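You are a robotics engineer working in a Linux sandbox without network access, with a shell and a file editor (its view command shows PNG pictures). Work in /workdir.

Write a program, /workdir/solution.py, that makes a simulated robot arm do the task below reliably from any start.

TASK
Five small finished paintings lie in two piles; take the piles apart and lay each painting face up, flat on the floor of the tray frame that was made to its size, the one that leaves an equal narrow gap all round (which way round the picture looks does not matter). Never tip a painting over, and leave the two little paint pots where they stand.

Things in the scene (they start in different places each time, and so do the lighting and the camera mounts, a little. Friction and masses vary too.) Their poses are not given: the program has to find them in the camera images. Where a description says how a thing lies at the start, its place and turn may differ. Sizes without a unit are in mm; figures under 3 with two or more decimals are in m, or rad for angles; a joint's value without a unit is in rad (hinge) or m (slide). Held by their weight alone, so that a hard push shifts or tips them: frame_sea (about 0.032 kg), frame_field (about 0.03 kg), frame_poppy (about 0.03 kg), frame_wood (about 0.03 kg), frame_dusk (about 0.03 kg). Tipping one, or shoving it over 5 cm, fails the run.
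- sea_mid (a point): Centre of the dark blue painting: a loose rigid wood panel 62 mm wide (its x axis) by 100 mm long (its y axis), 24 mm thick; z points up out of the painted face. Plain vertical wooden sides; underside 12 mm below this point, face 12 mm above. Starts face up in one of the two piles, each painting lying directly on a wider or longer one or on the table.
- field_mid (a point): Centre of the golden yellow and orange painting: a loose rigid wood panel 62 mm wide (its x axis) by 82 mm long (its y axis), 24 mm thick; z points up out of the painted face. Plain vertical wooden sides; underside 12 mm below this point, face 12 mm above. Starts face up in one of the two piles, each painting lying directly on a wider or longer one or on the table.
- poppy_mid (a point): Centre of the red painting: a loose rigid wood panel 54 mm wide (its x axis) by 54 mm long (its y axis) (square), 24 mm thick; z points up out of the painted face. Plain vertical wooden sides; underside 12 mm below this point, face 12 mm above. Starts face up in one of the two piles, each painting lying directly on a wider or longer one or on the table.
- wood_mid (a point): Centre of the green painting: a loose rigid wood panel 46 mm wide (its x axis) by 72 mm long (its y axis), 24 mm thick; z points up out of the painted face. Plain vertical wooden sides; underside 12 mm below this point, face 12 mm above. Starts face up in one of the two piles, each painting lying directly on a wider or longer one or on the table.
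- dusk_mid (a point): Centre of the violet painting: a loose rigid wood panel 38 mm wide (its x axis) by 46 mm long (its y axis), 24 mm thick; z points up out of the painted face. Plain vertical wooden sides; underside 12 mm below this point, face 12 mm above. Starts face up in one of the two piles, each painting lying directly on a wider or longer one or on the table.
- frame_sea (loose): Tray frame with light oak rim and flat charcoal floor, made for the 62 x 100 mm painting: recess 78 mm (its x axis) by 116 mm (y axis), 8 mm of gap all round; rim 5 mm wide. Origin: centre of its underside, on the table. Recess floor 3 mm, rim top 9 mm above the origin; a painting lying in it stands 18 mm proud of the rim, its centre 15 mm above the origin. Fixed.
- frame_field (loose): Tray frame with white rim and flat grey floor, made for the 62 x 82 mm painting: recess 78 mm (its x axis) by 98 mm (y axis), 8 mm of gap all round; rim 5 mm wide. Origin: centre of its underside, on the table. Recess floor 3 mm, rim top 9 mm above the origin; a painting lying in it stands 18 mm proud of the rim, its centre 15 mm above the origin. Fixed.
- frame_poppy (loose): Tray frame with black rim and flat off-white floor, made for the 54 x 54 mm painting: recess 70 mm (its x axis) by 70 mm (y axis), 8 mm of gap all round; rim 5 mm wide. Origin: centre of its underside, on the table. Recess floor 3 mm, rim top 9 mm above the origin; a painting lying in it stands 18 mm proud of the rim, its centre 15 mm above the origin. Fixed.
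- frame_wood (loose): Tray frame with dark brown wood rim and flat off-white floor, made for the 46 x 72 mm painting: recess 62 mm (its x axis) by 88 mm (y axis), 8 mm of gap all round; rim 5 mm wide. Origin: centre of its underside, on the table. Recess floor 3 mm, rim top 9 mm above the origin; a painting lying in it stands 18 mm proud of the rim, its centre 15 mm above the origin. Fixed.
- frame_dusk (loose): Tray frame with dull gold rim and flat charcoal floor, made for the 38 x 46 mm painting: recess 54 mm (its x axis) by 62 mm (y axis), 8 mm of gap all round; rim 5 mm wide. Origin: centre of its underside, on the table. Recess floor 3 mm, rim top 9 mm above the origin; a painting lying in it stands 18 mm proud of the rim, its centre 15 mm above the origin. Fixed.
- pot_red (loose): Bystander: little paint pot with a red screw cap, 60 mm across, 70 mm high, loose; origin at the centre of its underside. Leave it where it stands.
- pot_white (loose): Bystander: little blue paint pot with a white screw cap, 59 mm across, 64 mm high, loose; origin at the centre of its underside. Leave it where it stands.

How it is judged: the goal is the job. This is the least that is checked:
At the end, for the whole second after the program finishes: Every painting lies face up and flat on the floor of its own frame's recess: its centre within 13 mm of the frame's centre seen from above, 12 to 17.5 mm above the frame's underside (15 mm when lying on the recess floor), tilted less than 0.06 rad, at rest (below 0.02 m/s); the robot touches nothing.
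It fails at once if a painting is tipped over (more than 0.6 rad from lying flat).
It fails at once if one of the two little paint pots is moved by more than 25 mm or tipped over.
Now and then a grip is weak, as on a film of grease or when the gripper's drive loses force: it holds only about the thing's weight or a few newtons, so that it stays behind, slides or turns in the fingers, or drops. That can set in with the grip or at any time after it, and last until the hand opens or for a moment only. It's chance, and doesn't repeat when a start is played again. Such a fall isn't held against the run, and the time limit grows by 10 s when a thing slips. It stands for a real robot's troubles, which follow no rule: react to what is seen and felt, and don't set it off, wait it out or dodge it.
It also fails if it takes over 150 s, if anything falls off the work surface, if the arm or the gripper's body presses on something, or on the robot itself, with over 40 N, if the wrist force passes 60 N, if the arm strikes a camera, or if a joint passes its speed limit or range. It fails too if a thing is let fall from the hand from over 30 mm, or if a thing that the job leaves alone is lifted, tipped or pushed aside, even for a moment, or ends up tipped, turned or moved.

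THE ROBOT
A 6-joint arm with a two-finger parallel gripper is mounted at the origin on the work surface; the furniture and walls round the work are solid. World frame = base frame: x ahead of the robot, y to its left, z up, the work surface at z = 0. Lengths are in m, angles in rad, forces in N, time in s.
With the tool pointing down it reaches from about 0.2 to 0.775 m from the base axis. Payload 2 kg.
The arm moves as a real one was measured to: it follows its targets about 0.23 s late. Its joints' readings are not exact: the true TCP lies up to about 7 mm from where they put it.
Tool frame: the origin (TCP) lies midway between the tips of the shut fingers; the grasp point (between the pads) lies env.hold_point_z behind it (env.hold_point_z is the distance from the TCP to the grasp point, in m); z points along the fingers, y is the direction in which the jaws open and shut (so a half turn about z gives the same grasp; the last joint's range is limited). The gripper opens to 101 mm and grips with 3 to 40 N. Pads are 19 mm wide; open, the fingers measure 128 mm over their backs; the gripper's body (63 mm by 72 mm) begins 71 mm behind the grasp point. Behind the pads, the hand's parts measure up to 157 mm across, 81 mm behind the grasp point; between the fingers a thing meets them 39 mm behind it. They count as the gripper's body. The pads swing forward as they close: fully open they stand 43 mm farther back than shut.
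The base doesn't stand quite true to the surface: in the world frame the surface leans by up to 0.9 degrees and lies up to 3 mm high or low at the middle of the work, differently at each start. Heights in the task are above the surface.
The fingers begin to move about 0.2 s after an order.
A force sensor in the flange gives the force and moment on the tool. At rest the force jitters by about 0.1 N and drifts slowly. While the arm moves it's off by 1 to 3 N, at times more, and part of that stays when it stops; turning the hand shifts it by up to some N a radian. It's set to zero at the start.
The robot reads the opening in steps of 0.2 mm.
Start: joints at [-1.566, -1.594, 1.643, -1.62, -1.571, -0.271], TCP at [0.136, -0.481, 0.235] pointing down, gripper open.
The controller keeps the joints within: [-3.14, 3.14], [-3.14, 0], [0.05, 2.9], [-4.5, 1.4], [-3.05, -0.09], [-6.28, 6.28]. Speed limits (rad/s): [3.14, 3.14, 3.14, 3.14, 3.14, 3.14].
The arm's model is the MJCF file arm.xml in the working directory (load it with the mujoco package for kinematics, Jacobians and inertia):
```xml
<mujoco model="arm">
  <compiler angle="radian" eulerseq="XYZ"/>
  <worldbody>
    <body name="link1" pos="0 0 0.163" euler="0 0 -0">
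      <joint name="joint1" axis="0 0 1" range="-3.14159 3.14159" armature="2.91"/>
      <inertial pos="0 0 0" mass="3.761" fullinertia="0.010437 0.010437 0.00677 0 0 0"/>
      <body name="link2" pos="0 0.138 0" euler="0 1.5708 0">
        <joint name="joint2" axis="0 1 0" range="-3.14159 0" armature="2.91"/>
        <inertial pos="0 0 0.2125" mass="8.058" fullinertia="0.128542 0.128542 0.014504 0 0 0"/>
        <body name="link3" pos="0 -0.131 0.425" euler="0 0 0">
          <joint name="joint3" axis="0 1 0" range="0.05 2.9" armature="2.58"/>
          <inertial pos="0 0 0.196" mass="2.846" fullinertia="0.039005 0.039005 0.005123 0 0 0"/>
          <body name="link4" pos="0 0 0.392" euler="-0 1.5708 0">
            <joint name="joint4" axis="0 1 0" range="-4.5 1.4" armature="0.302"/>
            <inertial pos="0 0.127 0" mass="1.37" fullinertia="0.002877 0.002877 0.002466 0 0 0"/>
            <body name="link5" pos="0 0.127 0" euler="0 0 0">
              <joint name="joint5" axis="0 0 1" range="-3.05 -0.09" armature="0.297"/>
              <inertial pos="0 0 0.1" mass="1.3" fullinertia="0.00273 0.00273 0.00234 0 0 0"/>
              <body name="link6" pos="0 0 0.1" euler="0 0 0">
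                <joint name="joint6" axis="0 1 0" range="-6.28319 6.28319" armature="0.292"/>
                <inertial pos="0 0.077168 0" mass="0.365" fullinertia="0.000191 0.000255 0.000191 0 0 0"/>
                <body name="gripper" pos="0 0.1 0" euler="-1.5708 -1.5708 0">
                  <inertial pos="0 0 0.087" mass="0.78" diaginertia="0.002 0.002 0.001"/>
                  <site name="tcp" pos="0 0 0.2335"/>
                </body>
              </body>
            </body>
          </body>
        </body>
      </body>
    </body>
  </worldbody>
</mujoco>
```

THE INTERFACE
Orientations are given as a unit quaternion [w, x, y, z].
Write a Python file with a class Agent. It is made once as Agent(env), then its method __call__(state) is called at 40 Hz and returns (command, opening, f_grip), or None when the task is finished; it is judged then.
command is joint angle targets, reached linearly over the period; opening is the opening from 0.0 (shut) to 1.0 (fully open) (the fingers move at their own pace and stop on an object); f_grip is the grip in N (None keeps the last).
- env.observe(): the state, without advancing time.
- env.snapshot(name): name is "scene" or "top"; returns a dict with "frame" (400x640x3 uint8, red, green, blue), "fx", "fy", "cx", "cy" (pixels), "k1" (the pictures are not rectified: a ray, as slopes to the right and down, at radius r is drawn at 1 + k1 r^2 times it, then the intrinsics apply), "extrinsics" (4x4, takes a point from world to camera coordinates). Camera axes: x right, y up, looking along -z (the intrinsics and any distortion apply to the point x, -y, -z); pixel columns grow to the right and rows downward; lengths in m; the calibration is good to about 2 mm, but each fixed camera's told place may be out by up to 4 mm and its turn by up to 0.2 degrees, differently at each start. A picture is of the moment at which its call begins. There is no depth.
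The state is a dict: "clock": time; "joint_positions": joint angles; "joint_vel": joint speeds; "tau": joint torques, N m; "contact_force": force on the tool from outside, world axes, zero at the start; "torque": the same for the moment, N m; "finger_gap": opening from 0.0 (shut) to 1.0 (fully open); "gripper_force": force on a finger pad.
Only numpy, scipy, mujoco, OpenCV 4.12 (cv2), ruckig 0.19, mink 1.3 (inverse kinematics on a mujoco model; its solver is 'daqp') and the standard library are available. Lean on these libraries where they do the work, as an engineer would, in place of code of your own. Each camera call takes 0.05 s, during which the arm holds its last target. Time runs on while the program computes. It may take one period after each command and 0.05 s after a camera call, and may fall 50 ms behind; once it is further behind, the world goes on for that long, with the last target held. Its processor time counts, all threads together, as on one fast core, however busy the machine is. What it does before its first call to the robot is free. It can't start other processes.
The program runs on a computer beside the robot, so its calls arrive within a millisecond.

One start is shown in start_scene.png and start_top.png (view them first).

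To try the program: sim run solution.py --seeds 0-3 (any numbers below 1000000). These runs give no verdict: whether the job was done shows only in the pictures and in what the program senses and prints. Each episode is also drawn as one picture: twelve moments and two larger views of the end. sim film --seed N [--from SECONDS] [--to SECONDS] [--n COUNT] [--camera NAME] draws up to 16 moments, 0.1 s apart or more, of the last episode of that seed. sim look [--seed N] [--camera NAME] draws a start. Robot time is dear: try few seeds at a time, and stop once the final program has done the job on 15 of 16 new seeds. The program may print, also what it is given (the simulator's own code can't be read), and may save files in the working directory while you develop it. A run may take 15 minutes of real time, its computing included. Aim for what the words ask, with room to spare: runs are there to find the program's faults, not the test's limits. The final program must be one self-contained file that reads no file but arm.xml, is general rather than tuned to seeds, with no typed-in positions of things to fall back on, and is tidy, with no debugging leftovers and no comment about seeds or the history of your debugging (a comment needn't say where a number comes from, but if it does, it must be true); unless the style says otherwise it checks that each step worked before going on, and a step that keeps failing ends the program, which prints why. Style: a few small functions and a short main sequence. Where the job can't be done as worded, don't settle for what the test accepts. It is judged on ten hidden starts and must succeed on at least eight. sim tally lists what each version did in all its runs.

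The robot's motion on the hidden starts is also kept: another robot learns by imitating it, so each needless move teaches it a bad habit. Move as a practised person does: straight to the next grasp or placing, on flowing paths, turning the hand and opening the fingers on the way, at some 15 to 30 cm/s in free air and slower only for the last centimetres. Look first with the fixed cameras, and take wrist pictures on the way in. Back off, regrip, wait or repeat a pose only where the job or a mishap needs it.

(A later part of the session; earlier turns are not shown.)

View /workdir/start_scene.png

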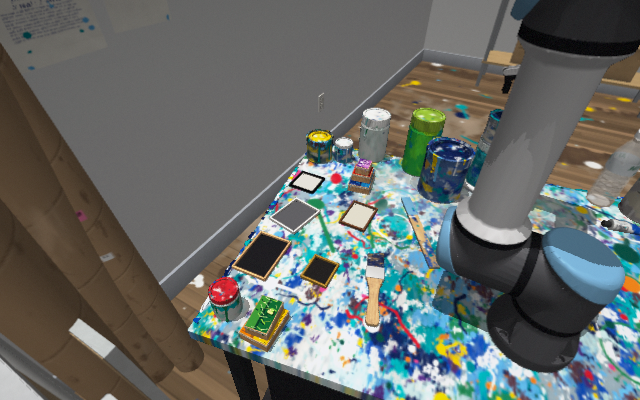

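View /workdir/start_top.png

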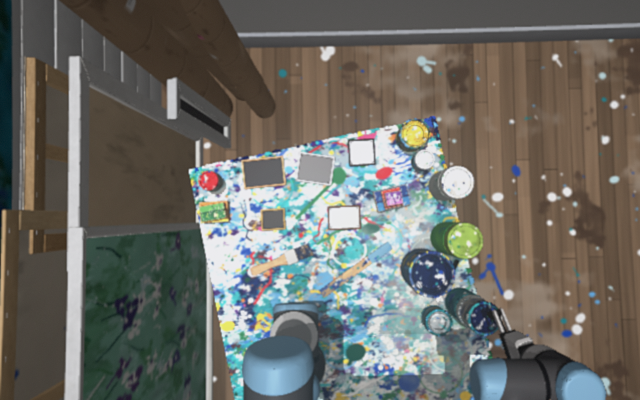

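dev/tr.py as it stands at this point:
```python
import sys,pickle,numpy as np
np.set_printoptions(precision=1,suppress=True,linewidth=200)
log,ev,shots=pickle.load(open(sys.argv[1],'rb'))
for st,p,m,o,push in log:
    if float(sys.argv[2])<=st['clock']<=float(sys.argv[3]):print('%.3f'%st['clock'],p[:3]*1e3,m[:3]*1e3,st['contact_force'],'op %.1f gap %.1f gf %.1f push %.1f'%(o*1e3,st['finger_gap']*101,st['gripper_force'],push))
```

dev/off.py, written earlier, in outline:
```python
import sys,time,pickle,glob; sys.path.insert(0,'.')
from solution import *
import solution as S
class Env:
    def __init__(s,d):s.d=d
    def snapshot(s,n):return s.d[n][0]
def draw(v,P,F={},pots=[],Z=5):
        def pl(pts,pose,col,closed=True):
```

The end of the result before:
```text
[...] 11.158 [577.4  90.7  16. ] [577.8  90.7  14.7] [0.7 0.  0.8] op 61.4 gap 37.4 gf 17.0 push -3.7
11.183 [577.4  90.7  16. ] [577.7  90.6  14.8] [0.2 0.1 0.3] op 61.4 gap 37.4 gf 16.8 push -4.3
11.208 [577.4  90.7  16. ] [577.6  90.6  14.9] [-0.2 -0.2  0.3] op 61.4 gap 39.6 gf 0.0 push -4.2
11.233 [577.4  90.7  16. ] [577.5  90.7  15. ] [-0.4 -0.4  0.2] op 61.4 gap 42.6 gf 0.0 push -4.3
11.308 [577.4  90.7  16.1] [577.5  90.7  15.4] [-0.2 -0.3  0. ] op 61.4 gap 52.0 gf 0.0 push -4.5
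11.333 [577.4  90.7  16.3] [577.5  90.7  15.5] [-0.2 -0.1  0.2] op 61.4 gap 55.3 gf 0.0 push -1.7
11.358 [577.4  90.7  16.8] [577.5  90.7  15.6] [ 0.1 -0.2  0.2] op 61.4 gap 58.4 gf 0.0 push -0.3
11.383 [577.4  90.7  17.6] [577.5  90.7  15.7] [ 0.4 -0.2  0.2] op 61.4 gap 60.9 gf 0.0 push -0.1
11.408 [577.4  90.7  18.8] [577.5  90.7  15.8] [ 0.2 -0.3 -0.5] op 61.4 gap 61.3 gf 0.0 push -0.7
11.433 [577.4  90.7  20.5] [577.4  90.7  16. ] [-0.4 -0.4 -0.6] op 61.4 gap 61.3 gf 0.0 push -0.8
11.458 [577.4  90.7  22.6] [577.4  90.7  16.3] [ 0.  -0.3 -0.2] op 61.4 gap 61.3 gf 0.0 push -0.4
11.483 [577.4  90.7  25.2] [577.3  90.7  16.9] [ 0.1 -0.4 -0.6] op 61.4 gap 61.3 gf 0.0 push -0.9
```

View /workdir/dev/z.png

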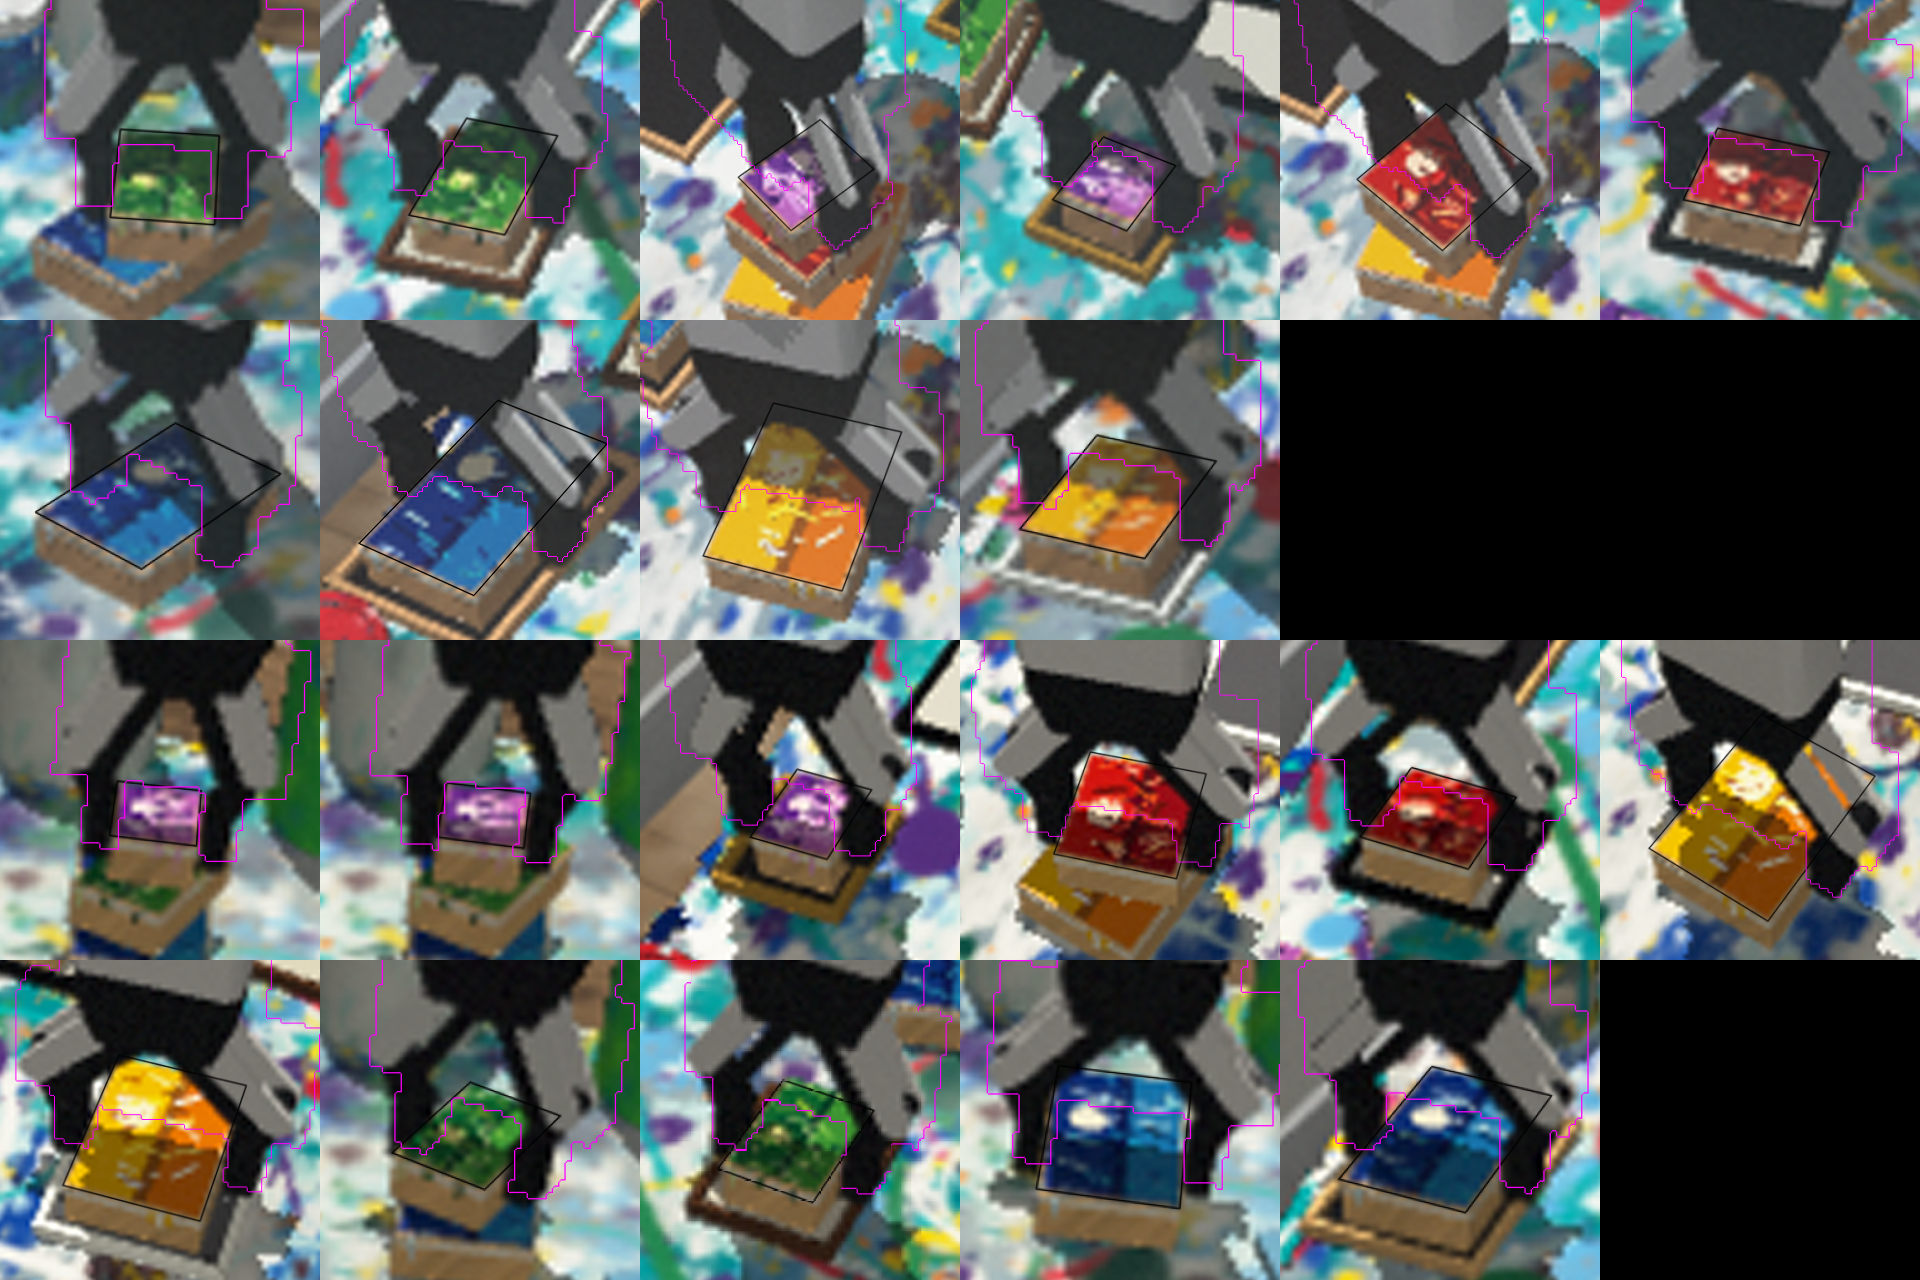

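```bash
cd /workdir; python dev/tr.py logs/r2481689722.pkl 8.5 10.2 | awk 'NR%3==1'; python - <<'E'
import pickle,numpy as np
for f in('logs/r2467144319.pkl','logs/r2481689722.pkl'):
    log,ev,shots=pickle.load(open(f,'rb'))
    print(' '.join('%.0f'%l[0]['gripper_force'] for l in log[::6]))
E
cat > dev/sv.py <<'E'
import sys; sys.path.insert(0,'dev')
from off import *
class E1:
    def __init__(s,x):s.x=x
    def snapshot(s,n):return s.x
rows=[]
for f in sys.argv[1:]:
    log,ev,shots=pickle.load(open(f,'rb'));mounts=ev[0][4]
    _,i,P,F=ev[-1];r=[];r2=[]
    for n,p in P.items():
      for k,c in enumerate(('top','scene')):
        v=View(E1(shots[i+k][2]),c,mounts[c]);im=draw(v,{n:p},{n:F[n]})
        e=cv2.resize(np.uint8(np.dstack([v.evidence(n),v.evidence('side'),v.clear*-1])*127+127),None,fx=5,fy=5,interpolation=0)
        u,w=[int(a[0]*5) for a in v.project(np.array([p[:3]+[0,0,.012]]))];h=int(v.shot['fx']*.38/np.linalg.norm(v.origin-p[:3]))
        r.append(cv2.resize(im[w-h:w+h,u-h:u+h],(195,195),interpolation=cv2.INTER_AREA));r2.append(cv2.resize(e[w-h:w+h,u-h:u+h],(195,195)))
    rows+=[np.hstack(r),np.hstack(r2)]
cv2.imwrite('dev/z.png',np.vstack(rows)[...,::-1])
E
python dev/sv.py logs/r2467144319.pkl logs/r2481689722.pkl
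```

View /workdir/dev/z.png

```text
8.508 [ 428.6 -279.    54.4] [ 428.6 -279.    54.2] [0.  0.  0.4] op 33.0 gap 62.0 gf 0.0 push 0.3
8.583 [ 428.6 -279.    54.4] [ 428.6 -279.    54.3] [-0.   0.2  0. ] op 33.0 gap 53.7 gf 0.0 push -0.1
8.658 [ 428.6 -279.    54.4] [ 428.6 -279.    54.3] [-0.1  0.1  0.1] op 33.0 gap 44.3 gf 0.0 push -0.1
8.733 [ 427.4 -279.3   54.4] [ 427.5 -279.4   54.5] [0.2 0.7 0.7] op 33.0 gap 37.7 gf 12.3 push 0.4
8.858 [ 427.4 -279.3   55.2] [ 427.5 -279.4   54.5] [0.1 0.3 0.7] op 33.0 gap 37.7 gf 12.3 push 0.4
8.933 [ 427.4 -279.3   58.8] [ 427.4 -279.3   54.6] [-0.3  0.4 -1.3] op 33.0 gap 37.7 gf 12.1 push -1.6
9.008 [ 427.9 -278.1   66.5] [ 427.3 -279.1   56.2] [ 0.2  0.2 -2.2] op 33.0 gap 37.7 gf 12.1 push -2.5
9.083 [ 431.  -270.6   75.4] [ 427.3 -278.8   60.9] [ 0.7 -1.  -1.9] op 33.0 gap 37.7 gf 12.1 push -0.5
9.158 [ 436.8 -256.    81.1] [ 428.7 -275.7   69. ] [-0.4 -1.4 -0.2] op 33.0 gap 37.7 gf 12.1 push 1.3
9.233 [ 444.2 -238.    84.5] [ 432.8 -266.3   76.6] [ 0.4 -1.1  0. ] op 33.0 gap 37.7 gf 12.1 push 1.5
9.308 [ 452.  -218.8   86.6] [ 439.1 -251.2   81.8] [ 0.2 -0.3 -0.8] op 33.0 gap 37.7 gf 12.1 push -0.3
9.383 [ 459.8 -199.5   88. ] [ 446.5 -233.    85.1] [-1.5 -0.2 -0.9] op 33.0 gap 37.7 gf 12.1 push -0.6
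9.458 [ 467.7 -180.1   89. ] [ 454.2 -213.7   87.1] [-0.5  1.  -1.6] op 33.0 gap 37.7 gf 11.8 push -1.4
9.533 [ 475.5 -160.8   89.6] [ 462.1 -194.3   88.4] [-1.   0.2 -0.8] op 33.0 gap 37.9 gf 5.4 push -0.1
9.608 [ 483.4 -141.4   89.9] [ 469.9 -174.8   89.2] [-0.9  0.2 -0.1] op 33.0 gap 37.4 gf 16.5 push 0.6
9.683 [ 491.2 -122.1   89.9] [ 477.8 -155.4   89.7] [ 0.8 -0.8 -0.2] op 33.0 gap 37.4 gf 16.5 push 0.6
9.758 [ 499.1 -102.7   89.8] [ 485.7 -136.    89.9] [ 0.3 -0.5 -0.2] op 33.0 gap 37.4 gf 16.5 push 0.2
9.833 [507.  -83.3  89.4] [ 493.5 -116.6   89.9] [ 0.3 -0.7 -0.1] op 33.0 gap 37.4 gf 16.5 push 0.0
9.908 [514.8 -64.   88.8] [501.4 -97.3  89.7] [-0.4 -0.4 -0.7] op 33.0 gap 37.4 gf 16.5 push -0.5
9.983 [522.7 -44.7  87.9] [509.2 -77.9  89.2] [ 0.2  0.6 -1.3] op 33.0 gap 37.4 gf 16.5 push -1.1
10.058 [530.5 -25.3  86.6] [517.1 -58.5  88.5] [ 0.7  0.7 -0.1] op 33.0 gap 37.4 gf 16.5 push 0.4
10.133 [538.3  -6.   84.9] [525.  -39.2  87.5] [ 1.2 -0.6 -0.2] op 33.0 gap 37.4 gf 16.5 push 0.5
0 0 0 0 0 0 0 0 0 0 0 0 0 0 0 0 0 0 0 12 12 12 12 12 12 12 12 12 12 12 12 12 18 0 0 0 0 0 0 0 0 0 0 0 0 0 0 0 12 11 11 11 11 11 11 11 11 11 11 11 20 17 0 0 0 0 0 0 0 0 0 0 0 0 0 0 0 0 0 0 0 0 0 0 0 0 0 12 13 13 13 13 13 13 13 13 13 13 13 13 13 15 23 0 0 0 0 0 0 0 0 0 0 0 0 14 14 14 14 14 14 14 14 14 14 14 14 14 14 14 14 19 20 0 0 0 0 0 0 0 0 0 0 0 0 13 14 14 14 14 14 14 14 14 14 14 14 14 14 14 14 22 0 0 0 0 0 0 0 0 0 0 0 0 0 0 0 0 0 0 0 0 0 0 0 0 0 0 0 0 0 3 0 0 0 0 0 0 0 0 0 0 0 0 0 0 0 0 0 0 0 3 0 0
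0 0 0 0 0 0 0 0 0 0 0 0 0 0 0 0 0 0 13 3 2 0 0 0 0 0 0 0 0 0 0 0 0 0 0 0 0 0 0 0 0 0 0 0 0 0 0 12 12 12 12 9 17 17 17 17 17 17 17 17 17 18 17 0 0 0 0 0 0 0 0 0 0 0 0 0 13 13 13 13 13 13 13 13 13 13 13 13 13 13 14 0 0 0 0 0 0 0 0 0 0 0 0 0 0 0 13 14 14 14 14 14 14 14 14 14 14 14 12 0 0 0 0 0 0 0 0 0 0 0 0 0 0 0 0 13 13 13 13 13 13 13 13 13 13 13 13 14 12 0 0 0 0 0 0 0 0 0 0 0 0 12 14 14 14 14 14 14 14 14 14 14 14 14 14 0 0 0 0 0 0 0 0 0 0 0 0 0 0 0 0 0 0 0 0 0 0 0 0 0 0 0 0 0 0 0 3 0 0 0 0 0 0 0 0 0 0 0 0 0 0 0 0 0 0 0 0 0 0 8 0
```

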